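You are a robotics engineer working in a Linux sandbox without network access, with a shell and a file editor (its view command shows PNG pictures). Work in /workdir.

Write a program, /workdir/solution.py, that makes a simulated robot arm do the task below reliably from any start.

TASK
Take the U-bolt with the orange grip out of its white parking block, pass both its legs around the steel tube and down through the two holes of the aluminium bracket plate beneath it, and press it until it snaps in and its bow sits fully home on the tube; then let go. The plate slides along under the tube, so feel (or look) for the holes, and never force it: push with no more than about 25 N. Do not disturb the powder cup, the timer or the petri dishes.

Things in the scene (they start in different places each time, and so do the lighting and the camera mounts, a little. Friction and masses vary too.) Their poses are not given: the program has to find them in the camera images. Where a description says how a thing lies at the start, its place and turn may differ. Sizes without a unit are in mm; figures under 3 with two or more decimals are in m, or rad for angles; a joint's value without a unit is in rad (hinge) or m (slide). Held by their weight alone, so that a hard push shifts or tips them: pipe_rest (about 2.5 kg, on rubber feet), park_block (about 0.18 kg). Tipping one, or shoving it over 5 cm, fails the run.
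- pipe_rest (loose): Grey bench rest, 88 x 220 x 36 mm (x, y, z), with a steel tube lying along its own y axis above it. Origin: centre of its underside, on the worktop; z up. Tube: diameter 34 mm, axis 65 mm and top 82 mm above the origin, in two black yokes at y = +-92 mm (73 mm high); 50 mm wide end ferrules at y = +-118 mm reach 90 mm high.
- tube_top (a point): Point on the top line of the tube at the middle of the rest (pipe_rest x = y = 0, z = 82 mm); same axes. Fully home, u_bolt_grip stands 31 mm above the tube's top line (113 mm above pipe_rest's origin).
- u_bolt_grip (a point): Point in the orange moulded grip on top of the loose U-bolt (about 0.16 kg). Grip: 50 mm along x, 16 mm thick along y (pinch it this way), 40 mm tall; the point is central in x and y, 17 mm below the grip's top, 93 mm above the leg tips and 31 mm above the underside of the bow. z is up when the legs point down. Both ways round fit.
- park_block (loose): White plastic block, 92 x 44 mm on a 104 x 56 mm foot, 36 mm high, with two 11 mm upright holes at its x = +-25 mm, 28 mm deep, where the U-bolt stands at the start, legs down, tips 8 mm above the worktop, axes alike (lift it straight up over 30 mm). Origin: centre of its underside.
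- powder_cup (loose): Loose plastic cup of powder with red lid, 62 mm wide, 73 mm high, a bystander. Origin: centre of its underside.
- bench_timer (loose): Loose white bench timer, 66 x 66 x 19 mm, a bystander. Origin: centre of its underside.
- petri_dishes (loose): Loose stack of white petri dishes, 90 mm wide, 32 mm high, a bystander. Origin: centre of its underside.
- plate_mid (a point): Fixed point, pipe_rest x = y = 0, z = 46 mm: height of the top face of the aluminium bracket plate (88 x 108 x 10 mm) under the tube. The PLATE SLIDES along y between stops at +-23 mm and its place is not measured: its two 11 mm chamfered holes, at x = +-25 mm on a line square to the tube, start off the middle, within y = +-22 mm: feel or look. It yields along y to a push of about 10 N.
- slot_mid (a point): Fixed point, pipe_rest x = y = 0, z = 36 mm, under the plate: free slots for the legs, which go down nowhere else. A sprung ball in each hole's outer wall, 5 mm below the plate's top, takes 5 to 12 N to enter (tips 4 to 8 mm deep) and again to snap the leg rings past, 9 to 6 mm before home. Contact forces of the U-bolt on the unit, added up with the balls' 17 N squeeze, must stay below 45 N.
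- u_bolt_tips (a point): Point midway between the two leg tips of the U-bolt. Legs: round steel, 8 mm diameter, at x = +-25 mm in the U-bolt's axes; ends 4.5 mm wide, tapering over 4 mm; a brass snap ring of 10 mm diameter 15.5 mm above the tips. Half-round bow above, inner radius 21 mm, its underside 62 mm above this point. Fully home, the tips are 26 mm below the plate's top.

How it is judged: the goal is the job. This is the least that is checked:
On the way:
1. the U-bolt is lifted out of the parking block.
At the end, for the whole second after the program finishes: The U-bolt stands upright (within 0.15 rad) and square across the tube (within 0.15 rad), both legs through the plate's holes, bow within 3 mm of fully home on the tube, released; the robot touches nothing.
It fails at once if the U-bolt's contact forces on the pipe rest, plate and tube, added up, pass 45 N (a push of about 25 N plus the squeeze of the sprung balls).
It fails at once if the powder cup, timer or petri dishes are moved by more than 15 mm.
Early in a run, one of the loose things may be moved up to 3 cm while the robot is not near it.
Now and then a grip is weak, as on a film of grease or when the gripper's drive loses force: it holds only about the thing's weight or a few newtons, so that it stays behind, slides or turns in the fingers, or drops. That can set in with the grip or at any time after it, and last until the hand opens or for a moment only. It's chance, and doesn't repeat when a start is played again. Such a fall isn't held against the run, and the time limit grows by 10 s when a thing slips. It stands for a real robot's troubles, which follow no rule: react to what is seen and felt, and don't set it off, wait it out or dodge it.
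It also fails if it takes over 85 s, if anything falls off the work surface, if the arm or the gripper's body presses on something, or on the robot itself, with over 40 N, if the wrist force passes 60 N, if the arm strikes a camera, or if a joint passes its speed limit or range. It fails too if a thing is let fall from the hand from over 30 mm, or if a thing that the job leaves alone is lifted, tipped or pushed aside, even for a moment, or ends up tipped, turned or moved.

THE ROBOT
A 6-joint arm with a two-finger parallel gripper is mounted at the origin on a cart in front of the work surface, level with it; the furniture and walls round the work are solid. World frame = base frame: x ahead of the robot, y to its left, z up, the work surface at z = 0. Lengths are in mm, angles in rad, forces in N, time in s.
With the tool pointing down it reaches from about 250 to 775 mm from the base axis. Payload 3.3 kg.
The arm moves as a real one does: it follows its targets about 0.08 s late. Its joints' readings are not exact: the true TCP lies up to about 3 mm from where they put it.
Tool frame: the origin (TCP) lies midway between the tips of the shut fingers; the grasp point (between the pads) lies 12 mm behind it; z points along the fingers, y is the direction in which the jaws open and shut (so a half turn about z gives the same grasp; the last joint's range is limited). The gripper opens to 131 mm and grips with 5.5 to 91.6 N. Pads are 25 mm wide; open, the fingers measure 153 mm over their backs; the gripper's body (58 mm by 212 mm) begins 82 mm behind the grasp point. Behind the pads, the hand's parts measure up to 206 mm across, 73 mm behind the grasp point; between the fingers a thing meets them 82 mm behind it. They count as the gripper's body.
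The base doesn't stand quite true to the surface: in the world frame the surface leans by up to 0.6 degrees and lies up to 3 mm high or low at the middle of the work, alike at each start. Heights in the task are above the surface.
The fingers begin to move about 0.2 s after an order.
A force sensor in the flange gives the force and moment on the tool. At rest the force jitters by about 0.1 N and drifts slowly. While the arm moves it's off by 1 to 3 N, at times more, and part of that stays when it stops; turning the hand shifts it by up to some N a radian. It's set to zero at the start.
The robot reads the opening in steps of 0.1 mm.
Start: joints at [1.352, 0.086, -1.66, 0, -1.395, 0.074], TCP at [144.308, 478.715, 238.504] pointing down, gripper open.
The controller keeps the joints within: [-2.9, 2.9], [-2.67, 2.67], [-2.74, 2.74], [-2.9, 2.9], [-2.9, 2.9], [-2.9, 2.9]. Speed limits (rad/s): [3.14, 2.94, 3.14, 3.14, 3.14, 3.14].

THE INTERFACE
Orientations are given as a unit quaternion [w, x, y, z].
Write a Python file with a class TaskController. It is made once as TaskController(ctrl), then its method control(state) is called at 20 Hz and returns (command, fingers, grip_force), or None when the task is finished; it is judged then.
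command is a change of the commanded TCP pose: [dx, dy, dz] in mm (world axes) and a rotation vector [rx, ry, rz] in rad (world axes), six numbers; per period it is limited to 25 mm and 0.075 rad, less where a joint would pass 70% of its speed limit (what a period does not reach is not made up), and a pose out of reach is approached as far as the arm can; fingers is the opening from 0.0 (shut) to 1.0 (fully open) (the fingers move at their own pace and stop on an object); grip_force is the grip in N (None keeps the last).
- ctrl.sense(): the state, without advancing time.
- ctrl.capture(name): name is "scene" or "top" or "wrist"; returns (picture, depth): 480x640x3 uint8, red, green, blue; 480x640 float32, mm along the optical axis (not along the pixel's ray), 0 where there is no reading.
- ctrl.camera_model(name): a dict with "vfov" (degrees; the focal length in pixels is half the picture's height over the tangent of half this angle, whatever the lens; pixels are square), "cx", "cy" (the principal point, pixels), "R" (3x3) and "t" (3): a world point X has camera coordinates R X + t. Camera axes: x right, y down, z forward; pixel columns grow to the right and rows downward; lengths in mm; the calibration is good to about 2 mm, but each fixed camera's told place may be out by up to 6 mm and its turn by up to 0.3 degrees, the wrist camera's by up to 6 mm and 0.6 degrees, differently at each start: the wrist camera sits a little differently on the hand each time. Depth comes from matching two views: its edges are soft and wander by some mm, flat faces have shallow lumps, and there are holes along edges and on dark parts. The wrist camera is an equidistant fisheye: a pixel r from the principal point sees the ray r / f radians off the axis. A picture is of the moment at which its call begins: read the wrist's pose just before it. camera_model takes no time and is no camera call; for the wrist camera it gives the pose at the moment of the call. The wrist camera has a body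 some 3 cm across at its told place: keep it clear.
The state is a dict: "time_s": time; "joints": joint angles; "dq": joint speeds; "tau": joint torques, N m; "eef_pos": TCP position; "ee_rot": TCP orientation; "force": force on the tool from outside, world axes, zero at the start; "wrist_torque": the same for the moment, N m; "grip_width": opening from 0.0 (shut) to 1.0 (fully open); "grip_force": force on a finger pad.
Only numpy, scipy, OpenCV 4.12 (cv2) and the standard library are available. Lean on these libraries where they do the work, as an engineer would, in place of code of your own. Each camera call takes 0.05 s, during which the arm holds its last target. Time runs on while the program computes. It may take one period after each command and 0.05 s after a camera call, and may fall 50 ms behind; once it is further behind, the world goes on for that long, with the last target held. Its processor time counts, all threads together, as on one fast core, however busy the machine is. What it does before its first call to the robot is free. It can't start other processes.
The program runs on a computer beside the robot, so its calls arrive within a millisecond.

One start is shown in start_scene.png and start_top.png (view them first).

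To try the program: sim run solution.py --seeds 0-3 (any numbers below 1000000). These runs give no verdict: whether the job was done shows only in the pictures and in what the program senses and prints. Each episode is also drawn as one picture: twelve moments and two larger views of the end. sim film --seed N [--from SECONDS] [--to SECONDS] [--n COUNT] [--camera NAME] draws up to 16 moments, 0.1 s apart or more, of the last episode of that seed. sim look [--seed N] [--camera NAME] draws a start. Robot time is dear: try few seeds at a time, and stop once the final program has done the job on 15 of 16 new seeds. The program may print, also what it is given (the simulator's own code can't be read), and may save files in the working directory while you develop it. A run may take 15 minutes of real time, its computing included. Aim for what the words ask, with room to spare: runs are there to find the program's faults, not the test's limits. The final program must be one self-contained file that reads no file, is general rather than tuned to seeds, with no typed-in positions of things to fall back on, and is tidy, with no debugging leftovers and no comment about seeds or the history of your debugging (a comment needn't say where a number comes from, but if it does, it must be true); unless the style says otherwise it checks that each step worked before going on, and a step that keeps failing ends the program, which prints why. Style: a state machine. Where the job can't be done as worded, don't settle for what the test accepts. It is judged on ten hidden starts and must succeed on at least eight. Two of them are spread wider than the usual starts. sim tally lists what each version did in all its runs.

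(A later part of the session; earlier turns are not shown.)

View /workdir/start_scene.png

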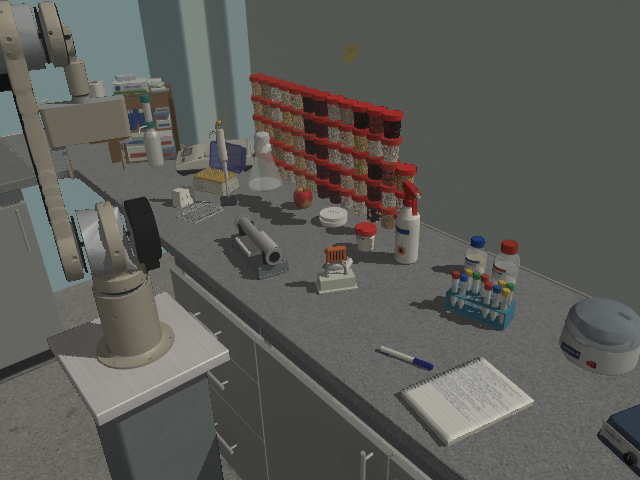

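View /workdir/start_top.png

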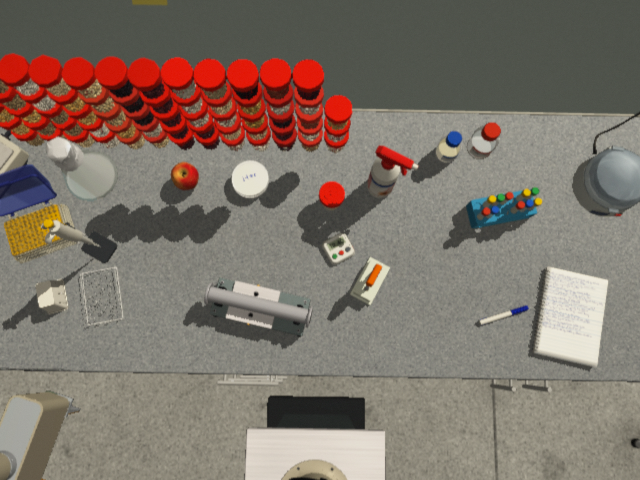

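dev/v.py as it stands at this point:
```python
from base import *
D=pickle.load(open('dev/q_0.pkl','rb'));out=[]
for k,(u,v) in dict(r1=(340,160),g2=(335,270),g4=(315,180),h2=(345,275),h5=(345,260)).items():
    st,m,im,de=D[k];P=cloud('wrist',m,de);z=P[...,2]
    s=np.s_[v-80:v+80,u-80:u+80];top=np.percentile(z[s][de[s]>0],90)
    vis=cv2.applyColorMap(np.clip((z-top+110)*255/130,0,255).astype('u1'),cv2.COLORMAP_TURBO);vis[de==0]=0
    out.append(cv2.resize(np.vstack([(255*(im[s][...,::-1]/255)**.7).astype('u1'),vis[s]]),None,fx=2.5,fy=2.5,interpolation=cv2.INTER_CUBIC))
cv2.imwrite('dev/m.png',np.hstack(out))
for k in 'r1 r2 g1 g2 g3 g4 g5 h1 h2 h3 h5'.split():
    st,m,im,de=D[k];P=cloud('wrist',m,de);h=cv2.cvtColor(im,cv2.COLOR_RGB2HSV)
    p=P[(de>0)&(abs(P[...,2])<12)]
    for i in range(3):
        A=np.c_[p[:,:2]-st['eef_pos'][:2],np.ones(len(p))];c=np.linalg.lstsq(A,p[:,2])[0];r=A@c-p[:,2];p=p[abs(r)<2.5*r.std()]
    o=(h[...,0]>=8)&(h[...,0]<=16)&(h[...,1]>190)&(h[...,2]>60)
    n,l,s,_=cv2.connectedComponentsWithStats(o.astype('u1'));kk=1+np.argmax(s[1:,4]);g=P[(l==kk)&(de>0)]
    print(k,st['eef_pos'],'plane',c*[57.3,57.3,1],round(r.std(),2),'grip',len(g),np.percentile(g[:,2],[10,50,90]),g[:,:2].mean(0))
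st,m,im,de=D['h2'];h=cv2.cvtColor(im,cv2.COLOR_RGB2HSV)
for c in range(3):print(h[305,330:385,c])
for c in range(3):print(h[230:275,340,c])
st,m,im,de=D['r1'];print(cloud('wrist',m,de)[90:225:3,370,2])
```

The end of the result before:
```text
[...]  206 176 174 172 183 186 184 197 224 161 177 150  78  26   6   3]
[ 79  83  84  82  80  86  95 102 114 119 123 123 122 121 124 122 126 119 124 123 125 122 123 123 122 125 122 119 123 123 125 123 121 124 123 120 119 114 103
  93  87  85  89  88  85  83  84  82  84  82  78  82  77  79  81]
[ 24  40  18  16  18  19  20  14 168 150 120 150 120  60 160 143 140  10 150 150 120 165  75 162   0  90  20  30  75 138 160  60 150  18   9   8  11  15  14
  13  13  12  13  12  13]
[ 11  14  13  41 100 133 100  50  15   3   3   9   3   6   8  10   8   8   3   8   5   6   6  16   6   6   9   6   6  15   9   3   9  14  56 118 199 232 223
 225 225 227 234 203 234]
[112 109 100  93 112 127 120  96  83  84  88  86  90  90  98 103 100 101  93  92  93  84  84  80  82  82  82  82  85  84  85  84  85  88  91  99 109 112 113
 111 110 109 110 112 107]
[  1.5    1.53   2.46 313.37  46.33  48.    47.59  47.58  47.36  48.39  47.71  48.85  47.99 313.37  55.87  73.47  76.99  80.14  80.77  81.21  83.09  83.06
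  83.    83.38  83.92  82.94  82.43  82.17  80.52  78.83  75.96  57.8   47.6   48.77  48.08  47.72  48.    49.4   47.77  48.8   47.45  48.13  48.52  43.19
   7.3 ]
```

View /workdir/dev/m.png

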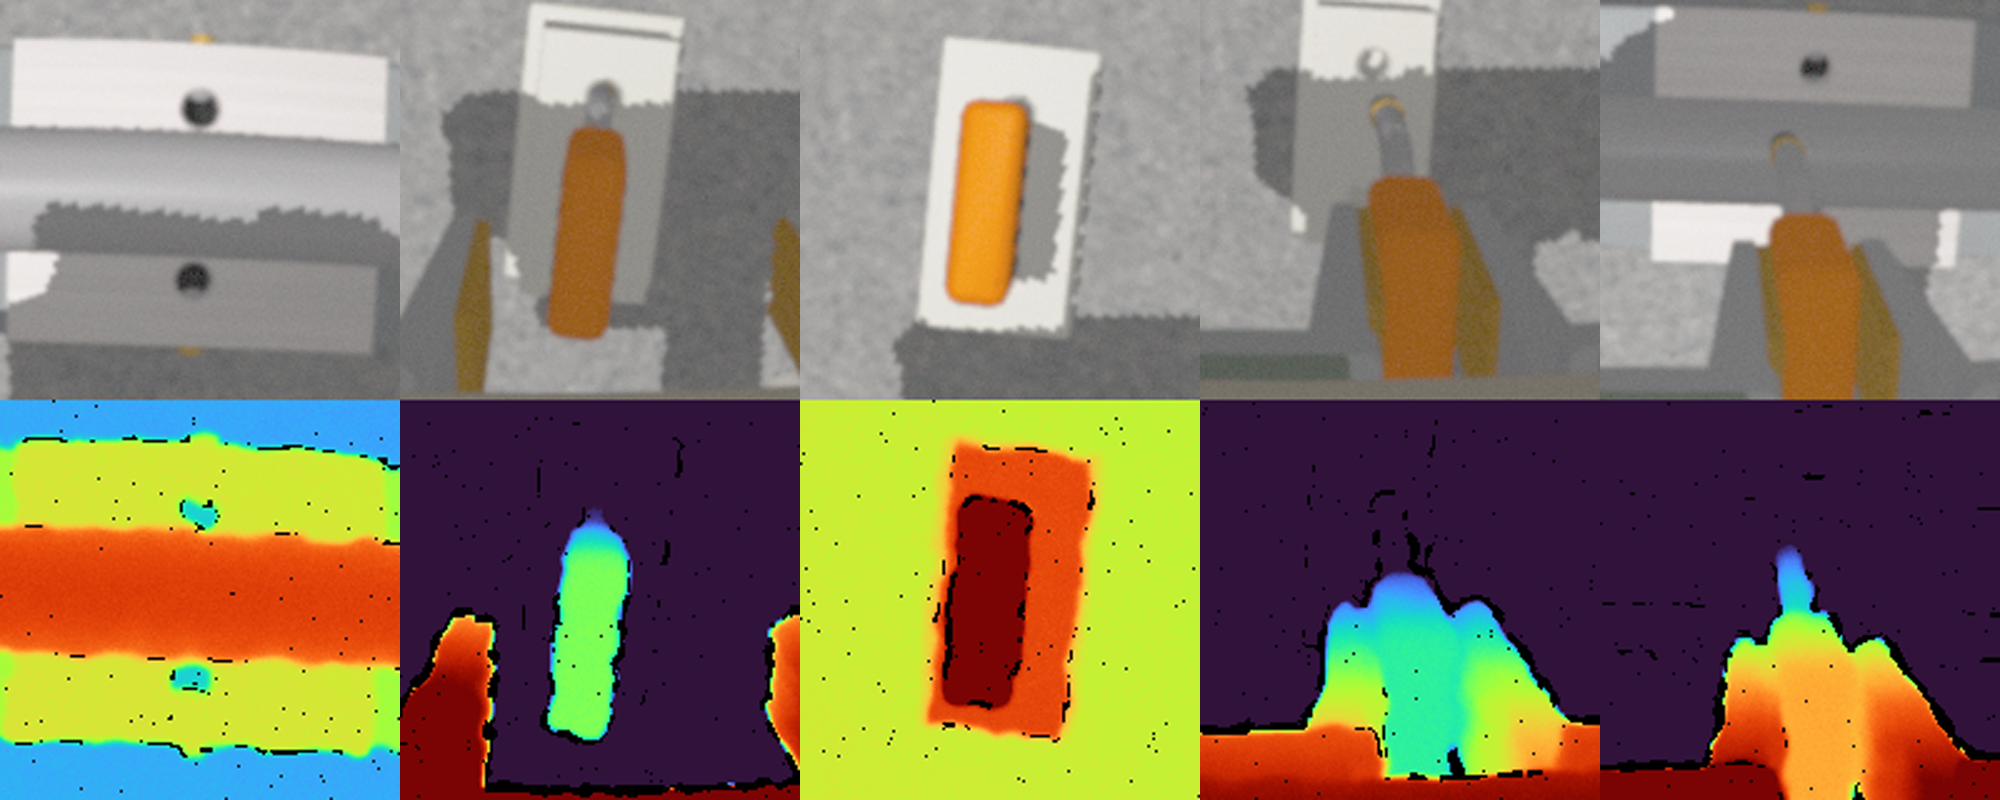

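```bash
cd /workdir; cat > solution.py <<'E'
"""Fit a U-bolt over a tube and snap it into the bracket plate beneath."""
from collections import Counter

import cv2
import numpy as np
from scipy.optimize import least_squares
from scipy.spatial.transform import Rotation

PERIOD = 0.05
OPENING = 131.0
GRASP_BACK = 12.0        # grasp point behind the TCP
GRIP_FORCE = 60.0

# U-bolt, measured from its grip point, z up.
GRIP_SIZE = np.array([50.0, 16.0, 40.0])
GRIP_TOP = 17.0
TIP_DROP = 93.0
RING_DROP = 77.5
LEG_X = 25.0

# Pipe rest, heights above the worktop.
TUBE_TOP = 82.0
PLATE_TOP = 46.0
HOME_DEPTH = 26.0        # tips below the plate's top when fully home

TRAVEL_Z = 200.0
STILL = np.zeros(6)


# ---------------------------------------------------------------- geometry

def pose(rotation, position):
    result = np.eye(4)
    result[:3, :3], result[:3, 3] = rotation, position
    return result


def shift(x=0.0, y=0.0, z=0.0):
    return pose(np.eye(3), (x, y, z))


def turn(axis, angle):
    return pose(Rotation.from_euler(axis, angle).as_matrix(), 0.0)


def apply(frame, points):
    return np.asarray(points) @ frame[:3, :3].T + frame[:3, 3]


def unit(vector):
    return np.asarray(vector, float) / np.linalg.norm(vector)


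def frame_from(origin, x_hint, z_axis):
    z = unit(z_axis)
    y = unit(np.cross(z, x_hint))
    return pose(np.column_stack([np.cross(y, z), y, z]), origin)


def difference(start, goal):
    """The command (translation, rotation vector) that leads from one pose to another."""
    rotation = Rotation.from_matrix(goal[:3, :3] @ start[:3, :3].T)
    return np.r_[goal[:3, 3] - start[:3, 3], rotation.as_rotvec()]


def tool_pose(state):
    return pose(Rotation.from_quat(state["ee_rot"], scalar_first=True).as_matrix(), state["eef_pos"])


def outward(direction, position):
    """The sense of a two-ended direction that points away from the robot."""
    return direction if direction[:2] @ position[:2] >= 0 else -direction


def long_axis(points):
    return np.r_[np.linalg.eigh(np.cov(points[:, :2].T))[1][:, 1], 0.0]


inv = np.linalg.inv
FLIP = turn("x", np.pi)
PINCH = FLIP @ shift(z=GRASP_BACK)      # tool in the U-bolt's frame for the normal grasp


# -------------------------------------------------------------- perception

class Camera:
    """One camera; `correction` moves its told pose to the calibrated one, in its own frame."""

    def __init__(self, ctrl, name):
        self.ctrl, self.name = ctrl, name
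        model = ctrl.camera_model(name)
        self.focal = 240.0 / np.tan(np.radians(model["vfov"]) / 2)
        self.centre = np.array([model["cx"], model["cy"]])
        rows, columns = np.mgrid[:480, :640]
        xy = (np.dstack([columns, rows]) - self.centre) / self.focal
        if name == "wrist":
            angle = np.linalg.norm(xy, axis=2, keepdims=True) + 1e-9
            xy *= np.tan(angle) / angle
        self.rays = np.dstack([xy, np.ones((480, 640))]).astype(np.float32)
        self.correction = np.eye(4)

    def pose(self):
        model = self.ctrl.camera_model(self.name)
        return inv(pose(model["R"], model["t"])) @ self.correction

    def view(self):
        tool, where = tool_pose(self.ctrl.sense()), self.pose()
        return View(self, where, tool, *self.ctrl.capture(self.name))


class View:
    """A colour and depth picture with the poses of camera and tool."""

    def __init__(self, camera, where, tool, image, depth):
        self.camera, self.where, self.tool = camera, where, tool
        self.image, self.depth = image, depth
        self.hsv = cv2.cvtColor(image, cv2.COLOR_RGB2HSV)
        self.valid = depth > 0

    def points(self, frame=np.eye(4)):
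        """Every pixel's 3-D point in the given frame."""
        matrix = (inv(frame) @ self.where)[:3]
        return cv2.transform(self.camera.rays * self.depth[..., None], matrix)

    def on_plane(self, mask, frame, axis=2):
        """Where the masked pixels' rays meet a coordinate plane of the frame, in that frame."""
        eye = inv(frame) @ self.where
        rays = self.camera.rays[mask] @ eye[:3, :3].T
        return eye[:3, 3] - rays * (eye[axis, 3] / rays[:, axis:axis + 1])

    def pixels(self, points):
        """Fisheye projection of world points."""
        local = apply(inv(self.where), points)
        radius = np.linalg.norm(local[..., :2], axis=-1, keepdims=True) + 1e-9
        angle = np.arctan2(radius, local[..., 2:])
        return self.camera.centre + self.camera.focal * angle * local[..., :2] / radius

    def orange(self):
        return cv2.inRange(self.hsv, (7, 150, 45), (17, 255, 255)) > 0


def largest_blob(mask, least):
    count, labels, stats, _ = cv2.connectedComponentsWithStats(mask.astype(np.uint8))
    if count < 2 or stats[1:, cv2.CC_STAT_AREA].max() < least:
        return None
    return labels == 1 + np.argmax(stats[1:, cv2.CC_STAT_AREA])


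def find_worktop(view, centre, radius):
    """A frame on the worktop below `centre`, z along its normal."""
    points = view.points()[::4, ::4][view.valid[::4, ::4]].astype(float) - (*centre[:2], 0)
    points = points[(np.hypot(*points[:, :2].T) < radius) & (abs(points[:, 2]) < 20)]
    design = np.c_[points[:, :2], np.ones(len(points))]
    fit = np.array([0, 0, np.median(points[:, 2])])
    for band in (6, 4, 2.5, 2):
        near = abs(design @ fit - points[:, 2]) < band
        fit = np.linalg.lstsq(design[near], points[near, 2], rcond=None)[0]
    return frame_from((*centre[:2], fit[2]), (1, 0, 0), (-fit[0], -fit[1], 1))


def survey_scene(view):
    """Rough frames of the grip and of the pipe rest from the top camera; None where not found."""
    points = view.points()
    work = view.valid & (points[..., 0] > 250) & (np.hypot(points[..., 0], points[..., 1]) < 830)
    points[..., 2] -= np.median(points[work & (abs(points[..., 2]) < 20)][:, 2])
    up = (0, 0, 1)

    grip = None
    blob = largest_blob(view.orange() & work & (abs(points[..., 2] - 110) < 28), 25)
    if blob is not None:
        middle = points[blob].mean(0)
        grip = frame_from((*middle[:2], 101), outward(long_axis(points[blob]), middle), up)

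    cell, corner, half = 5.0, np.array([50.0, -1000.0]), 32
    heights = np.zeros((200, 400), np.float32)
    cells = ((points[work][:, :2] - corner) / cell).astype(int)
    np.maximum.at(heights, tuple(cells.T), np.clip(points[work][:, 2], 0, 120))
    gx, gy = np.mgrid[-half:half + 1, -half:half + 1] * cell
    best, rest = 26.0 ** 2, None
    for yaw in np.radians(np.arange(-90, 90, 5)):
        across = np.array([np.cos(yaw), np.sin(yaw), 0])
        x, y = abs(gx * across[0] + gy * across[1]), abs(gy * across[0] - gx * across[1])
        shape = np.select([(x < 18) & (y < 125), (x < 44) & (y < 110)], [80, 42]).astype(np.float32)
        mask = ((x < 60) & (y < 145)).astype(np.float32)
        cost = cv2.matchTemplate(heights, shape, cv2.TM_SQDIFF, mask=mask) / mask.sum()
        index = np.unravel_index(cost.argmin(), cost.shape)
        if cost[index] < best:
            middle = np.r_[corner + (np.array(index) + half + 0.5) * cell, 0]
            best, rest = cost[index], frame_from(middle, outward(across, middle), up)
    return grip, rest


def find_standing_grip(view, guess):
    """The grip's frame from a wrist picture taken above it, or None."""
    table = find_worktop(view, guess[:3, 3], 220)
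    points = view.points(table)
    near = view.valid & (np.hypot(points[..., 0], points[..., 1]) < 80) & (abs(points[..., 2] - 125) < 45)
    clear_of_pads = view.points(view.tool)[..., 2] > 8
    orange = view.orange()
    blob = largest_blob(orange & near & clear_of_pads, 300)
    if blob is None:
        return None
    top = np.percentile(points[blob][:, 2], 70)
    face = table @ shift(z=top)
    outline = view.on_plane(orange & (cv2.dilate(blob.astype(np.uint8), np.ones((9, 9))) > 0), face @ shift(z=-2))
    middle, size, _ = cv2.minAreaRect(outline[:, :2].astype(np.float32))
    if not (44 < max(size) < 56 and 12 < min(size) < 24):
        return None
    origin = apply(face, (*middle, -GRIP_TOP))
    along = table[:3, :3] @ long_axis(outline)
    return frame_from(origin, along * np.sign(along @ guess[:3, 0]), table[:3, 2])


def mount_correction(sightings):
    """Camera correction that makes the sightings (view, grip frame) from different turns agree."""
    eye_in_tool = (inv(sightings[0][0].tool) @ sightings[0][0].where)[:3, :3]

    def correction(p):
        return pose(Rotation.from_rotvec(eye_in_tool.T @ (p[0], p[1], 0)).as_matrix(),
                    eye_in_tool.T @ (p[2], p[3], 0))

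    def disagreement(p):
        a, b = (view.where @ correction(p) @ inv(view.where) @ grip for view, grip in sightings)
        return np.r_[(a - b)[:2, 3], 200 * (a - b)[:2, 2]]

    return correction(least_squares(disagreement, np.zeros(4), x_scale=(0.01, 0.01, 1, 1)).x)


def find_tube(view, guess):
    """A frame on the plate's top under the middle of the tube, y along the tube, or None."""
    table = find_worktop(view, guess[:3, 3], 220)
    base = frame_from(table[:3, 3], guess[:3, 0], table[:3, 2])
    points = view.points(base)
    x, y, z = points.transpose(2, 0, 1)
    blob = largest_blob(view.valid & (abs(x) < 65) & (abs(y) < 165) & (abs(z - 81) < 5), 1500)
    if blob is None:
        return None
    ridge = points[blob].astype(float)
    middle, along = ridge.mean(0), long_axis(ridge)
    return base @ frame_from((*middle[:2], PLATE_TOP), np.cross(along * np.sign(along[1]), (0, 0, 1)), (0, 0, 1))


def find_holes(view, tube):
    """A frame midway between the plate's two holes, or None unless both are seen."""
    step = 0.25
    xs, ys = np.arange(-40, 40.1, step), np.arange(-55, 55.1, step)
    grid = np.dstack([*np.meshgrid(xs, ys, indexing="ij"), np.zeros((len(xs), len(ys)))])
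    grey = cv2.cvtColor(view.image, cv2.COLOR_RGB2GRAY).astype(np.float32)
    plate = cv2.remap(grey, view.pixels(apply(tube, grid)).astype(np.float32), None, cv2.INTER_LINEAR)
    radius = np.hypot(*np.mgrid[-32:33, -32:33]) * step
    disc, rim = radius < 4.5, (radius > 6) & (radius < 8)
    kernel = (rim / rim.sum() - disc / disc.sum()).astype(np.float32)
    darkness = cv2.filter2D(np.log(plate + 10), -1, kernel)
    span = int(2 * LEG_X / step)
    both = np.minimum(darkness[:-span], darkness[span:])
    both[abs(xs[:-span] + LEG_X) > 4] = 0
    row, column = np.unravel_index(both.argmax(), both.shape)
    if both[row, column] < 0.35:
        return None
    centres = []
    for r in (row, row + span):
        window = np.s_[r - 16:r + 17, max(column - 16, 0):column + 17]
        weight = np.maximum(darkness[window] - 0.6 * darkness[window].max(), 0)
        centres.append(np.tensordot(weight, grid[window], 2) / weight.sum())
    return tube @ shift(*np.mean(centres, axis=0))


def find_held_bolt(view, expected):
    """The U-bolt's frame in the tool's, for the normal grasp, or None.

    The pads leave it free to slide and turn in their plane. The grip's top face, the lower
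    end of its near side and the brass ring of the near leg fix those three numbers.
    """
    upright = view.tool @ inv(PINCH)
    points = view.points(upright)
    orange = view.orange()
    between = view.valid & (abs(points[..., 1]) < 5) & (abs(points[..., 0]) < 45) & (abs(points[..., 2]) < 60)
    blob = largest_blob(orange & between, 150)
    if blob is None:
        return None
    return points[blob]


# -------------------------------------------------------------- controller

class TaskController:
    def __init__(self, ctrl):
        self.top, self.wrist = Camera(ctrl, "top"), Camera(ctrl, "wrist")
        self.sensed = ctrl.sense()
        self.eye = apply(inv(self.tool), self.wrist.pose()[:3, 3])
        self.fingers = 1.0
        self.visits = Counter()
        self.state = self.survey
        self.steps = self.state()

    def control(self, state):
        self.sensed = state
        while True:
            try:
                return next(self.steps), self.fingers, GRIP_FORCE
            except StopIteration as finished:
                self.state = finished.value
            if self.state is None:
                return None
            print(f"{state['time_s']:5.1f} s  {self.state.__name__}")
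            self.steps = self.state()

    @property
    def tool(self):
        return tool_pose(self.sensed)

    @property
    def width(self):
        return self.sensed["grip_width"] * OPENING

    def wait(self, seconds):
        for _ in range(round(seconds / PERIOD)):
            yield STILL

    def move(self, goal, speed=300.0, settle=0.25):
        way = difference(self.tool, goal)
        count = int(max(np.linalg.norm(way[:3]) / speed, np.linalg.norm(way[3:]) / 0.9) / PERIOD) + 6
        for share in np.diff(1 - np.cos(np.linspace(0, np.pi, count + 1))) / 2:
            yield way * share
        yield from self.wait(settle)

    def trim(self, goal):
        for _ in range(15):
            error = difference(self.tool, goal)
            if np.linalg.norm(error[:3]) < 0.3:
                break
            yield 0.25 * error

    def set_fingers(self, opening):
        self.fingers = opening / OPENING
        yield from self.wait(0.3)
        for _ in range(30):
            before = self.width
            yield STILL
            if abs(self.width - before) < 0.2:
                break

    def viewpoint(self, frame, height):
        """Tool pose, at the given height, that puts the wrist camera over the frame's origin."""
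        return frame_from((*frame[:2, 3], height), frame[:3, 0], (0, 0, -1)) @ shift(*-self.eye[:2])

    def survey(self):
        self.bolt, self.rest = survey_scene(self.top.view())
        print(self.bolt[:3, 3], self.rest[:3, 3])
        yield STILL
        return self.calibrate

    def calibrate(self):
        side = np.sign(np.cross(self.bolt[:3, 0], self.bolt[:3, 3])[2])
        sightings = []
        self.fingers = 60 / OPENING
        for angle in (1.4 * side, 0.0):
            yield from self.move(self.viewpoint(self.bolt @ turn("z", angle), TRAVEL_Z), settle=0.4)
            view = self.wrist.view()
            self.bolt = find_standing_grip(view, self.bolt)
            sightings.append((view, self.bolt))
        self.wrist.correction = self.wrist.correction @ mount_correction(sightings)
        print("corr", difference(np.eye(4), self.wrist.correction) * [1, 1, 1, 57, 57, 57])
        return self.grasp

    def grasp(self):
        yield from self.move(self.viewpoint(self.bolt, 150))
        self.bolt = find_standing_grip(self.wrist.view(), self.bolt)
        print(self.bolt)
        goal = self.bolt @ PINCH
        yield from self.move(shift(z=45) @ goal, settle=0.1)
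        yield from self.move(goal, 100)
        yield from self.trim(goal)
        yield from self.set_fingers(0)
        self.held = inv(self.tool) @ self.bolt
        self.held = inv(PINCH) @ shift(*(PINCH @ self.held)[:3, 3] * [1, 0, 1])
        self.wrist.view()
        yield from self.move(shift(z=TRAVEL_Z - goal[2, 3]) @ goal, 120)
        self.wrist.view()
        return self.carry

    def carry(self):
        yield from self.move(self.viewpoint(self.rest, TRAVEL_Z), settle=0.4)
        view = self.wrist.view()
        tube = find_tube(view, self.rest)
        self.holes = find_holes(view, tube)
        print(inv(tube) @ self.holes, self.holes)
        at = lambda depth: self.holes @ shift(z=TIP_DROP - depth) @ inv(self.held)
        yield from self.move(at(-48))
        yield from self.trim(at(-48))
        self.wrist.view()
        yield from self.move(at(-4), 40)
        yield from self.trim(at(-4))
        yield from self.wait(0.3)
        self.wrist.view()
        zero = self.sensed["force"].copy()
        sent = 0
        for i in range(200):
            f = (self.sensed["force"] - zero) @ self.holes[:3, :3]
            tips = apply(inv(self.holes) @ self.tool @ self.held, (0, 0, -TIP_DROP))
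            print(i, round(sent, 2), tips.round(2), f.round(1))
            if f[2] > 16:
                break
            sent += 0.25
            yield np.r_[-0.25 * self.holes[:3, 2], 0, 0, 0]
        for i in range(6):
            yield STILL
            print((self.sensed["force"] - zero).round(1))
        self.wrist.view()
        yield from self.set_fingers(50)
        yield from self.move(shift(z=60) @ self.tool)
        yield from self.move(self.viewpoint(self.holes, 160))
        print(inv(self.holes) @ find_standing_grip(self.wrist.view(), self.holes))
E
cat > dev/hook.py <<'E'

# ---- development logging
import pickle, os, time
np.set_printoptions(precision=2,suppress=True,linewidth=160)
_V=[];_L=[]
_view=Camera.view
def _v(self):
    v=_view(self);_V.append(dict(name=self.name,t=self.ctrl.sense()['time_s'],state=_C[0].state.__name__,model=self.ctrl.camera_model(self.name),where=v.where,tool=v.tool,image=v.image,depth=v.depth));return v
Camera.view=_v
_C=[None];_control=TaskController.control
def _c(self,st):
    _C[0]=self;_L.append(st)
    try: r=_control(self,st)
    except Exception:
        import traceback;print(traceback.format_exc());r=None
    if r is None:
        fn='/workdir/dev/log/%d.pkl'%(time.time()*1000%1e9);print(fn)
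        pickle.dump((_V,_L,{k:v for k,v in vars(self).items() if isinstance(v,np.ndarray)}),open(fn,'wb'))
    return r
TaskController.control=_c
E
mkdir -p dev/log; cat > dev/go.sh <<'E'
cd /workdir; cat solution.py dev/hook.py $2 > dev/run.py; sim run dev/run.py --seeds $1
E
sh dev/go.sh 1-1
```

```text
seed 1: ran (29.05 s, 0.3 s of it while the program computed)
  peaks (forces smoothed over 0.04 s; joint_speed as a share of its limit): {'wrist_N': 15.86, 'joint_speed': 0.43}
  printed:
    [ 564.07 -276.82  101.  ] [592.5 252.5   0. ]
      0.3 s  calibrate
    corr [ 2.96 -2.25 -0.53  0.13  0.09  0.02]
      6.6 s  grasp
    [[   0.99    0.1     0.    561.64]
     [  -0.1     0.99   -0.   -291.24]
     [  -0.01    0.      1.     99.82]
     [   0.      0.      0.      1.  ]]
     11.8 s  carry
    [[ 1.    0.    0.    0.24]
     [ 0.    1.   -0.   14.55]
     [ 0.   -0.    1.    0.  ]
     [ 0.    0.    0.    1.  ]] [[  0.95  -0.3    0.01 612.78]
     [  0.3    0.95  -0.   244.06]
     [ -0.01   0.     1.    43.94]
     [  0.     0.     0.     1.  ]]
    0 0 [-0.41 -0.92  5.77] [0. 0. 0.]
    1 0.25 [-0.52 -0.99  5.47] [ 0.2 -0.   0. ]
    2 0.5 [-0.64 -1.01  5.07] [ 0.3 -0.2  0.3]
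    3 0.75 [-0.79 -1.06  4.63] [ 0.2 -0.4  0.3]
    4 1.0 [-0.94 -1.1   4.21] [ 0.3 -0.3 -0.2]
    5 1.25 [-1.04 -1.12  3.86] [ 0.7 -0.   0.2]
    6 1.5 [-1.16 -1.12  3.57] [ 0.2 -0.5  0.3]
    7 1.75 [-1.22 -1.12  3.37] [ 0.5 -0.4 -0.1]
    8 2.0 [-1.28 -1.12  3.2 ] [ 0.2 -0.3 -0. ]
    9 2.25 [-1.2  -1.13  3.05] [ 0.2 -0.2 -0.1]
    10 2.5 [-0.68 -1.06  2.93] [ 0.3 -0.1 -0.1]
    11 2.75 [-0.25 -1.01  2.8 ] [-0.  -0.6 -0.3]
    12 3.0 [ 0.07 -0.98  2.66] [-0.1 -0.3  0.3]
    13 3.25 [ 0.37 -0.93  2.53] [ 0.2 -0.6  0.6]
    14 3.5 [ 0.61 -0.91  2.4 ] [ 0.1 -0.3 -0.1]
    15 3.75 [ 0.86 -0.89  2.26] [ 0.3 -0.1 -0.1]
    16 4.0 [ 1.03 -0.85  2.1 ] [ 0.6 -0.5  0. ]
    17 4.25 [ 0.91 -0.77  1.71] [ 0.1 -0.7  0.3]
    18 4.5 [ 0.61 -0.74  1.2 ] [ 0.  -0.1  0.4]
    19 4.75 [ 0.35 -0.79  0.69] [ 0.2 -0.2 -0.2]
    20 5.0 [ 0.18 -0.8   0.27] [ 0.  -0.3  0.3]
    21 5.25 [ 0.06 -0.83 -0.1 ] [-0.  -0.1  0.1]
    22 5.5 [ 0.   -0.83 -0.42] [-0.3 -0.4  0.4]
    23 5.75 [-0.05 -0.85 -0.71] [-0.2 -0.4  0.1]
    24 6.0 [-0.06 -0.85 -0.96] [ 0.1 -0.6  0.2]
    25 6.25 [-0.08 -0.85 -1.25] [-0.1 -0.3  0. ]
    26 6.5 [-0.09 -0.85 -1.5 ] [-0.1 -0.1 -0.2]
    27 6.75 [-0.13 -0.86 -1.8 ] [ 0.  -0.2  0.1]
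    28 7.0 [-0.12 -0.86 -2.04] [ 0.1 -0.   0. ]
    29 7.25 [-0.15 -0.87 -2.32] [-0.2 -0.1  0. ]
    30 7.5 [-0.15 -0.86 -2.57] [-0.1 -0.  -0.4]
    31 7.75 [-0.16 -0.86 -2.84] [-0.2 -0.1  0. ]
    32 8.0 [-0.15 -0.87 -3.08] [0.1 0.2 0.5]
    33 8.25 [-0.15 -0.89 -3.33] [ 0.2 -0.2  0. ]
    34 8.5 [-0.15 -0.88 -3.58] [-0.1 -0.2 -0.3]
    35 8.75 [-0.14 -0.88 -3.83] [ 0.3 -0.4 -0. ]
    36 9.0 [-0.1  -0.87 -4.06] [ 0.1 -0.4 -0.1]
    37 9.25 [-0.06 -0.91 -4.3 ] [ 0.8 -0.3 -0.2]
    38 9.5 [-0.01 -0.89 -4.52] [ 0.7 -0.4  0.1]
    39 9.75 [ 0.   -0.87 -4.76] [ 0.7 -0.6  0.4]
    40 10.0 [ 0.04 -0.86 -4.99] [ 0.5 -0.4  0.4]
    41 10.25 [ 0.05 -0.87 -5.23] [ 0.8 -0.6  0.5]
    42 10.5 [ 0.07 -0.86 -5.48] [ 1.  -0.6  1. ]
    43 10.75 [ 0.07 -0.87 -5.73] [ 0.8 -0.6  0.7]
    44 11.0 [ 0.07 -0.9  -5.96] [ 0.9 -0.8  0.8]
    45 11.25 [ 0.14 -0.86 -6.2 ] [ 1.2 -0.3  1.8]
    46 11.5 [ 0.25 -0.85 -6.33] [ 1.  -0.7  2.1]
    47 11.75 [ 0.27 -0.84 -6.46] [ 1.  -0.4  2.3]
    48 12.0 [ 0.26 -0.86 -6.69] [1.3 0.  2.8]
    49 12.25 [ 0.24 -0.84 -6.95] [ 1.3 -0.1  2.8]
    50 12.5 [ 0.21 -0.86 -7.24] [ 1.4 -0.1  2.7]
    51 12.75 [ 0.16 -0.88 -7.57] [ 1.6 -0.   2. ]
    52 13.0 [ 0.16 -0.88 -7.88] [1.9 0.2 1.8]
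    53 13.25 [ 0.1  -0.88 -8.23] [ 1.9 -0.   3.5]
    54 13.5 [ 0.19 -0.87 -8.36] [1.7 0.3 4.5]
    55 13.75 [ 0.22 -0.86 -8.43] [1.5 0.5 4.8]
    56 14.0 [ 0.25 -0.86 -8.59] [1.6 0.4 5.1]
    57 14.25 [ 0.27 -0.87 -8.83] [1.4 0.4 5.7]
    58 14.5 [ 0.19 -0.87 -9.13] [1.2 0.7 5.6]
    59 14.75 [ 0.1  -0.89 -9.5 ] [1.6 0.9 4.9]
    60 15.0 [ 0.   -0.91 -9.94] [1.5 0.4 4. ]
    61 15.25 [ -0.09  -0.92 -10.38] [2.1 0.8 3.8]
    62 15.5 [ -0.13  -0.92 -10.74] [2.1 0.4 3.4]
    63 15.75 [ -0.15  -0.93 -11.08] [2.2 0.5 3. ]
    64 16.0 [ -0.18  -0.95 -11.35] [2.5 0.6 3.5]
    65 16.25 [ -0.2   -0.93 -11.59] [2.4 0.6 3.3]
    66 16.5 [ -0.21  -0.94 -11.81] [2.4 0.7 2.9]
    67 16.75 [ -0.19  -0.95 -12.  ] [2.4 0.6 2.2]
    68 17.0 [ -0.17  -0.94 -12.22] [2.1 0.5 2.3]
    69 17.25 [ -0.18  -0.94 -12.42] [2.3 0.3 2.3]
    70 17.5 [ -0.16  -0.95 -12.64] [2.3 0.8 2.5]
    71 17.75 [ -0.16  -0.94 -12.86] [2.2 0.7 3.1]
    72 18.0 [ -0.18  -0.98 -13.11] [2.1 0.5 3.6]
    73 18.25 [ -0.19  -0.93 -13.36] [2.5 0.6 3. ]
    74 18.5 [ -0.17  -0.93 -13.61] [2.4 0.6 3.1]
    75 18.75 [ -0.17  -0.95 -13.84] [2.1 0.4 3.6]
    76 19.0 [ -0.16  -0.95 -14.06] [2.  0.8 2.9]
    77 19.25 [ -0.18  -0.95 -14.33] [2.3 0.3 2.5]
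    78 19.5 [ -0.18  -0.95 -14.61] [1.9 0.3 3. ]
    79 19.75 [ -0.17  -0.97 -14.85] [2.1 0.2 3. ]
    80 20.0 [ -0.16  -0.98 -15.08] [2.1 0.5 3.4]
    81 20.25 [ -0.2   -0.97 -15.35] [2.  0.  2.7]
    82 20.5 [ -0.17  -1.   -15.6 ] [ 2.  -0.2  2.9]
    83 20.75 [ -0.15  -0.98 -15.84] [ 2.4 -0.1  2.8]
    84 21.0 [ -0.16  -0.97 -16.09] [2.2 0.2 3.1]
    85 21.25 [ -0.13  -0.99 -16.31] [ 2.6 -0.3  2.8]
    86 21.5 [ -0.14  -1.   -16.55] [ 2.7 -0.1  3.5]
    87 21.75 [ -0.11  -1.   -16.75] [2.7 0.1 4.7]
    88 22.0 [ -0.08  -0.99 -16.94] [ 2.1 -0.1  4.8]
    89 22.25 [ -0.06  -0.98 -17.14] [2.1 0.3 4.7]
    90 22.5 [ -0.03  -0.99 -17.34] [1.8 0.2 5.2]
    91 22.75 [ -0.02  -0.99 -17.56] [1.6 0.  5.1]
    92 23.0 [ -0.01  -0.96 -17.83] [2.3 0.1 5.6]
    93 23.25 [ -0.02  -1.   -18.09] [ 1.9 -0.2  5.6]
    94 23.5 [ -0.05  -1.01 -18.41] [2.2 0.1 5.1]
    95 23.75 [ -0.08  -0.99 -18.77] [ 1.9 -0.2  4.4]
    96 24.0 [ -0.15  -1.01 -19.17] [ 2.2 -0.4  3.9]
    97 24.25 [ -0.19  -1.04 -19.51] [2.6 0.1 4. ]
    98 24.5 [ -0.19  -1.03 -19.78] [ 2.6 -0.1  3.5]
    99 24.75 [ -0.2   -1.03 -20.04] [ 2.6 -0.   3.3]
    100 25.0 [ -0.2   -1.05 -20.28] [ 2.7 -0.1  2.9]
    101 25.25 [ -0.21  -1.02 -20.53] [ 2.2 -0.1  3. ]
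    102 25.5 [ -0.22  -1.04 -20.77] [ 2.9 -0.   2.3]
    103 25.75 [ -0.24  -1.03 -21.01] [ 2.5 -0.2  2.3]
    104 26.0 [ -0.24  -1.03 -21.27] [ 2.7 -0.4  2.3]
    105 26.25 [ -0.24  -1.06 -21.51] [ 2.7 -0.7  2.4]
    106 26.5 [ -0.25  -1.04 -21.77] [ 2.8 -0.5  1.7]
    107 26.75 [ -0.25  -1.05 -22.03] [3.1 0.1 1.2]
    108 27.0 [ -0.29  -1.08 -22.31] [3.1 0.3 1.5]
    109 27.25 [ -0.32  -1.07 -22.61] [ 2.7 -0.2  0.2]
    110 27.5 [ -0.33  -1.07 -22.88] [ 2.3 -0.6  0.4]
    111 27.75 [ -0.32  -1.08 -23.1 ] [ 2.6 -0.4  0.6]
    112 28.0 [ -0.29  -1.05 -23.29] [ 2.5 -0.3  1. ]
    113 28.25 [ -0.28  -1.05 -23.47] [ 2.6 -0.3  1.2]
    114 28.5 [ -0.24  -1.07 -23.64] [ 2.6 -0.5  1.7]
    115 28.75 [ -0.21  -1.05 -23.81] [ 2.1 -0.5  2.5]
    116 29.0 [ -0.17  -1.04 -24.01] [ 2.4 -0.2  2.2]
    117 29.25 [ -0.15  -1.05 -24.21] [ 2.  -0.1  2.6]
    118 29.5 [ -0.13  -1.04 -24.42] [2.4 0.  2.1]
    119 29.75 [ -0.15  -1.04 -24.71] [2.3 0.  2.1]
    120 30.0 [ -0.11  -1.04 -24.94] [1.9 0.1 2.5]
    121 30.25 [ -0.13  -1.05 -25.21] [2.4 0.6 2.1]
    122 30.5 [ -0.15  -1.06 -25.49] [2.2 0.7 3.1]
    123 30.75 [ -0.11  -1.05 -25.67] [2.  0.6 4.2]
    124 31.0 [ -0.05  -1.04 -25.74] [1.3 0.5 6.2]
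    125 31.25 [  0.    -1.04 -25.8 ] [1.  0.1 7.8]
    126 31.5 [  0.06  -1.04 -25.83] [0.5 0.5 9. ]
    127 31.75 [  0.15  -1.03 -25.84] [ 0.1  0.6 10.3]
    128 32.0 [  0.22  -1.04 -25.87] [-0.2  0.6 11.7]
    129 32.25 [  0.29  -1.05 -25.89] [-0.8  0.8 12.9]
    130 32.5 [  0.33  -1.06 -25.94] [-0.9  0.8 14.2]
    131 32.75 [  0.4   -1.06 -25.97] [-1.1  0.9 15.3]
    132 33.0 [  0.47  -1.06 -25.99] [-1.5  1.  16.9]
    [-1.7  0.5 17.7]
    [-2.   0.5 17.7]
    [-2.   0.2 17.7]
    [-1.9  0.5 17.8]
    [-1.8  0.4 17.8]
    [-2.   0.3 17.6]
    [[ 1.    0.   -0.   -0.24]
     [-0.    1.    0.    3.3 ]
     [ 0.   -0.    1.   67.65]
     [ 0.    0.    0.    1.  ]]
    /workdir/dev/log/213286799.pkl
seed 1 drawn, picture: /workdir/pics/film_3_1.png
1 run
```

View /workdir/pics/film_3_1.png

```bash
cd /workdir; cat > dev/lib.py <<'E'
import sys,pickle,glob,numpy as np,cv2
sys.path.insert(0,'/workdir')
import solution as S
from solution import *
np.set_printoptions(precision=2,suppress=True,linewidth=160)
class Fake:
    def __init__(s,m):s.m=m
    def camera_model(s,n):return s.m
def load(fn):
    V,L,A=pickle.load(open(fn,'rb'));cams={};out=[]
    for v in V:
        if v['name'] not in cams: cams[v['name']]=Camera(Fake(v['model']),v['name'])
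        w=View(cams[v['name']],v['where'],v['tool'],v['image'],v['depth']);w.t=v['t'];w.state=v['state'];out.append(w)
    return out,L,A
def mont(vs,crop=None,z=1,n=4):
    ims=[]
    for v in vs:
        i=v.image[...,::-1].copy()
        if crop: i=i[crop[0]:crop[1],crop[2]:crop[3]]
        i=cv2.resize(i,None,fx=z,fy=z,interpolation=cv2.INTER_CUBIC);cv2.putText(i,'%.1f %s'%(v.t,v.state),(5,20),0,.6,(0,255,0),2);ims.append(i)
    while len(ims)%n: ims.append(ims[0]*0)
    cv2.imwrite('/workdir/dev/m.png',np.vstack([np.hstack(ims[i:i+n]) for i in range(0,len(ims),n)]))
E
cat > dev/v.py <<'E'
from lib import *
V,L,A=load('dev/log/213286799.pkl');mont(V[3:],(130,360,250,430),2.5)
for v in V[4:10]:
    p=v.points(v.tool@inv(PINCH));m=v.orange()&v.valid&(abs(p[...,1])<4)&(p[...,2]>-30);q=p[m]
    print(v.t,np.array([np.median(q[abs(q[:,0]-x)<1.5,2]) for x in range(-12,27,3)]))
print(A['held'])
E
python3 dev/v.py 2>/dev/null
```

View /workdir/dev/m.png

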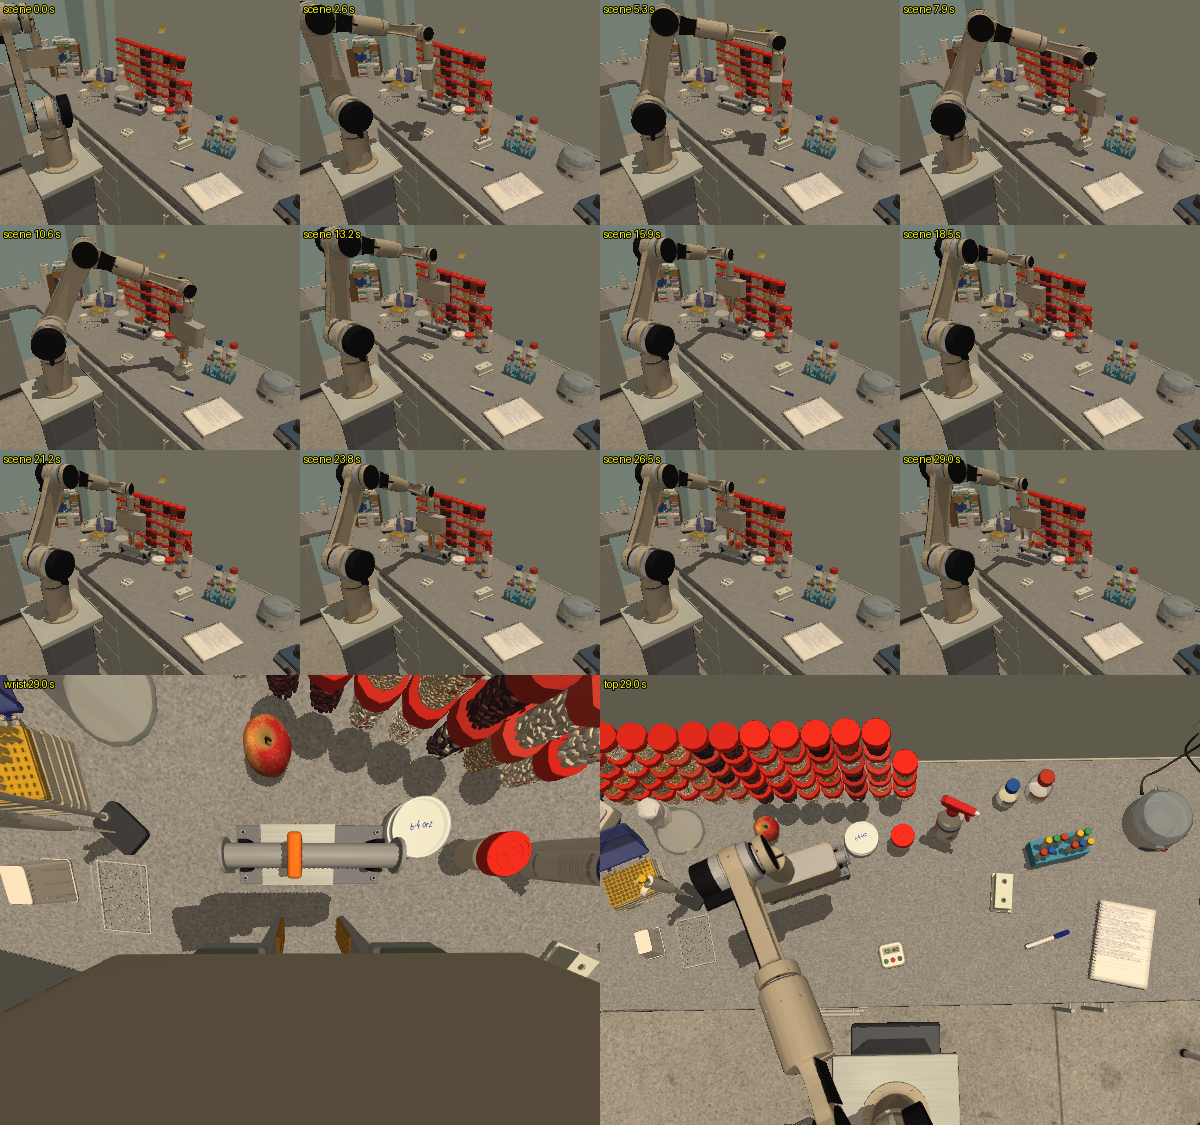

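```text
10.3 [16.71 17.1  17.07 17.25 17.14 17.   17.13 17.18 16.83 16.82 17.07 16.68  5.88]
11.8 [16.44 17.13 17.23 16.96 17.12 16.88 17.   17.07 16.85 16.9  17.02 16.7   6.61]
14.2 [17.16 17.07 17.28 17.05 17.08 17.1  17.03 17.   17.02 17.05 17.12 16.66  6.14]
15.85 [17.24 17.3  17.14 16.94 17.01 16.97 17.17 17.01 17.   16.88 16.98 16.62  5.55]
18.6 [16.73 17.24 17.02 16.92 17.12 17.02 16.95 16.88 16.93 16.91 16.94 16.59  6.04]
25.55 [17.48 17.28 17.06 17.25 17.13 17.11 17.12 17.04 17.03 17.03 16.98 16.65  4.92]
[[  1.     0.     0.    -0.51]
 [  0.    -1.     0.    -0.  ]
 [  0.    -0.    -1.   -11.5 ]
 [  0.     0.     0.     1.  ]]
```

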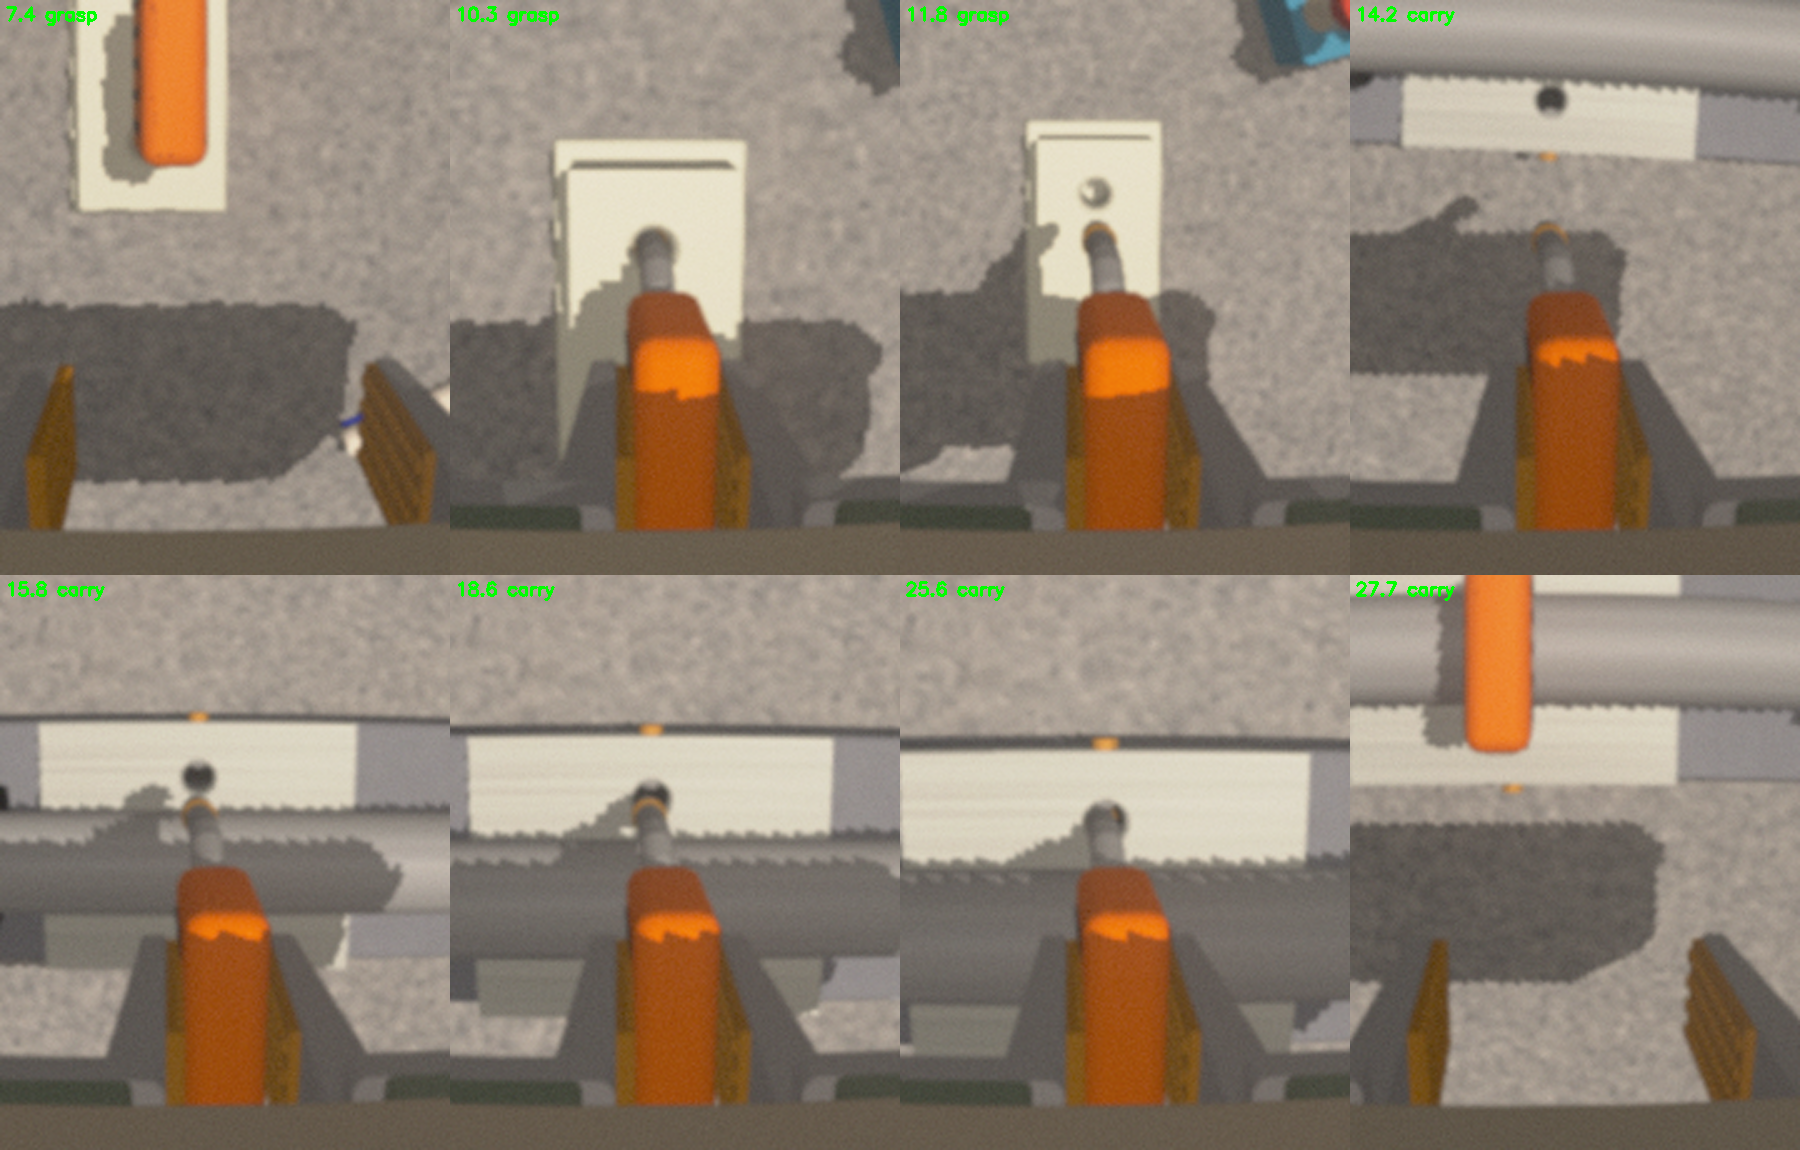

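```bash
cd /workdir; python3 - <<'E'
s=open('solution.py').read()
a=s.index('def find_held_bolt')
s=s[:a]+'''def find_block(view, grip):
    """The standing grip's frame moved sideways over the middle of the parking block, or None."""
    x, y, z = view.points(grip).transpose(2, 0, 1)
    top = view.valid & (abs(x) < 60) & (abs(y) < 36) & (abs(z + PARKED_GRIP - BLOCK_TOP) < 3)
    if top.sum() < 500:
        return None
    low, high = np.percentile(y[top], (2, 98))
    return grip @ shift(y=(low + high) / 2) if abs(high - low - 42) < 6 else None


def box_distance(points, size):
    """Signed distance to a centred box with the grip's rounded edges, in two or three dimensions."""
    excess = abs(points) - (size / 2 - GRIP_ROUND)
    return np.linalg.norm(np.maximum(excess, 0), axis=-1) + np.minimum(excess.max(axis=-1), 0) - GRIP_ROUND


def find_held_bolt(view, expected):
    """The U-bolt's frame in the tool's, or None if it is not between the pads.

    The pads leave it free to slide and turn in their plane. Those three numbers come from
    the depth along the middle of the grip and from the edge of its outline nearest the camera.
    """
    points = view.points(view.tool)
    x, y, z = points.transpose(2, 0, 1)
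    orange = view.orange()
    strip = largest_blob(orange & view.valid & (abs(y) < 4) & (abs(x) < 55) & (abs(z + 15) < 55), 120)
    if strip is None:
        return None
    section = points[strip][::5, ::2].astype(float)
    labels = cv2.connectedComponents(orange.astype(np.uint8))[1]
    whole = labels == labels[strip][0]
    eye = apply(inv(view.tool), view.where[:3, 3])[::2]
    seen = view.on_plane(whole, view.tool @ shift(z=np.percentile(section[:, 1], 97)))
    edge = np.sort(seen[abs(seen[:, 1]) < 3, 0])[-6:].mean()
    ray = unit((edge, np.percentile(section[:, 1], 97)) - eye)
    beside = np.array([ray[1], -ray[0]])

    box = expected @ shift(z=GRIP_TOP - GRIP_SIZE[2] / 2)
    in_plane = abs(box[1, :3]) < 0.5
    size, axes = GRIP_SIZE[in_plane], box[::2, :3][:, in_plane]

    def misfit(p):
        turned = turn("y", p[2])[:3:2, :3:2][:2] @ axes if False else None

    return None
'''
s=s[:s.index('    box = expected @ shift(z=GRIP_TOP')]+'''    size = GRIP_SIZE[abs(expected[1, :3]) < 0.5]
    to_box = shift(z=GRIP_TOP - GRIP_SIZE[2] / 2)

    def bolt(p):
        return shift(p[0], 0, p[1]) @ pose(turn("y", p[2])[:3, :3] @ expected[:3, :3], expected[:3, 3])

    def misfit(p):
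        box = bolt(p) @ to_box
        middle, axes = box[:3:2, 3], box[:3:2, :3][:, abs(expected[1, :3]) < 0.5]
        gap = (middle - eye) @ beside + abs(beside @ axes) @ (size / 2 - GRIP_ROUND) + GRIP_ROUND
        return np.r_[box_distance((section - middle) @ axes, size), np.full(len(section) // 4, gap)]

    start = np.zeros(3)
    for scale in (3.0, 0.4):
        fit = least_squares(misfit, start, loss="cauchy", f_scale=scale, x_scale=(1, 1, 0.03), max_nfev=15)
        start = fit.x
    return bolt(fit.x) if np.median(abs(fit.fun)) < 1.0 else None


# -------------------------------------------------------------- controller
'''
s=s.replace('GRIP_TOP = 17.0\n','GRIP_TOP = 17.0\nGRIP_ROUND = 3.0         # radius of the grip\'s edges\n').replace('RING_DROP = 77.5\n','')
s=s.replace('# Pipe rest, heights above the worktop.\nTUBE_TOP = 82.0\n','# Heights above the worktop.\nPARKED_GRIP = 101.0\nBLOCK_TOP = 36.0\nTUBE_TOP = 82.0\n')
open('solution.py','w').write(s)
E
cat > dev/v.py <<'E'
from lib import *
import time
V,L,A=load('dev/log/213286799.pkl')
g=find_standing_grip(V[3],A['bolt']);print(inv(g)@find_block(V[3],g))
for r in (2,3,4):
  S.GRIP_ROUND=r
  for v in V[4:10]:
    t=time.time();h=find_held_bolt(v,A['held']);t=time.time()-t
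    h2=find_held_bolt(v,shift(5,0,12)@A['held']@turn('y',.2))
    print(r,v.t,difference(A['held'],h)*[1,1,1,57,57,57],difference(h,h2)*[1,1,1,57,57,57],round(t,3))
E
python3 dev/v.py
```

```text
[[ 1.   -0.    0.    0.  ]
 [ 0.    1.   -0.    7.21]
 [ 0.    0.    1.    0.  ]
 [ 0.    0.    0.    1.  ]]
2 10.3 [-0.88  0.   -0.79  0.   -1.9  -0.  ] [ 0.  0. -0. -0. -0. -0.] 0.012
2 11.8 [-0.87  0.   -0.72 -0.   -2.05  0.  ] [-0.  0.  0. -0.  0. -0.] 0.012
2 14.2 [-0.64  0.   -0.89  0.   -1.97 -0.  ] [ 0.  0. -0. -0. -0. -0.] 0.012
2 15.85 [-0.87  0.   -0.77 -0.   -1.95  0.  ] [-0.  0. -0. -0.  0. -0.] 0.011
2 18.6 [-0.91  0.   -0.72  0.   -1.59 -0.  ] [-0.  0.  0. -0.  0. -0.] 0.012
2 25.55 [-1.04  0.   -0.8   0.   -1.34  0.  ] [ 0.  0. -0. -0.  0. -0.] 0.012
3 10.3 [-0.75  0.   -0.76  0.   -1.67  0.  ] [-0.  0.  0. -0.  0. -0.] 0.011
3 11.8 [-0.72  0.   -0.71 -0.   -1.89  0.  ] [-0.  0.  0. -0.  0. -0.] 0.011
3 14.2 [-0.51  0.   -0.87 -0.   -1.76  0.  ] [ 0.  0. -0. -0. -0. -0.] 0.011
3 15.85 [-0.72  0.   -0.76  0.   -1.8  -0.  ] [ 0.  0. -0. -0. -0. -0.] 0.01
3 18.6 [-0.78  0.   -0.69 -0.   -1.39  0.  ] [ 0.  0. -0. -0. -0. -0.] 0.011
3 25.55 [-0.91  0.   -0.77  0.   -1.12  0.  ] [-0.  0.  0. -0.  0. -0.] 0.011
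4 10.3 [-0.62  0.   -0.75 -0.   -1.43 -0.  ] [-0.  0.  0. -0.  0. -0.] 0.01
4 11.8 [-0.57  0.   -0.7  -0.   -1.72  0.  ] [-0.  0.  0. -0.  0. -0.] 0.011
4 14.2 [-0.37  0.   -0.87  0.   -1.55  0.  ] [ 0.  0. -0. -0. -0. -0.] 0.011
4 15.85 [-0.58  0.   -0.76 -0.   -1.6   0.  ] [ 0.  0. -0. -0. -0. -0.] 0.011
4 18.6 [-0.59  0.   -0.7   0.   -1.28  0.  ] [ 0.  0. -0. -0. -0. -0.] 0.011
4 25.55 [-0.75  0.   -0.77 -0.   -0.93  0.  ] [-0.  0.  0. -0.  0. -0.] 0.011
```

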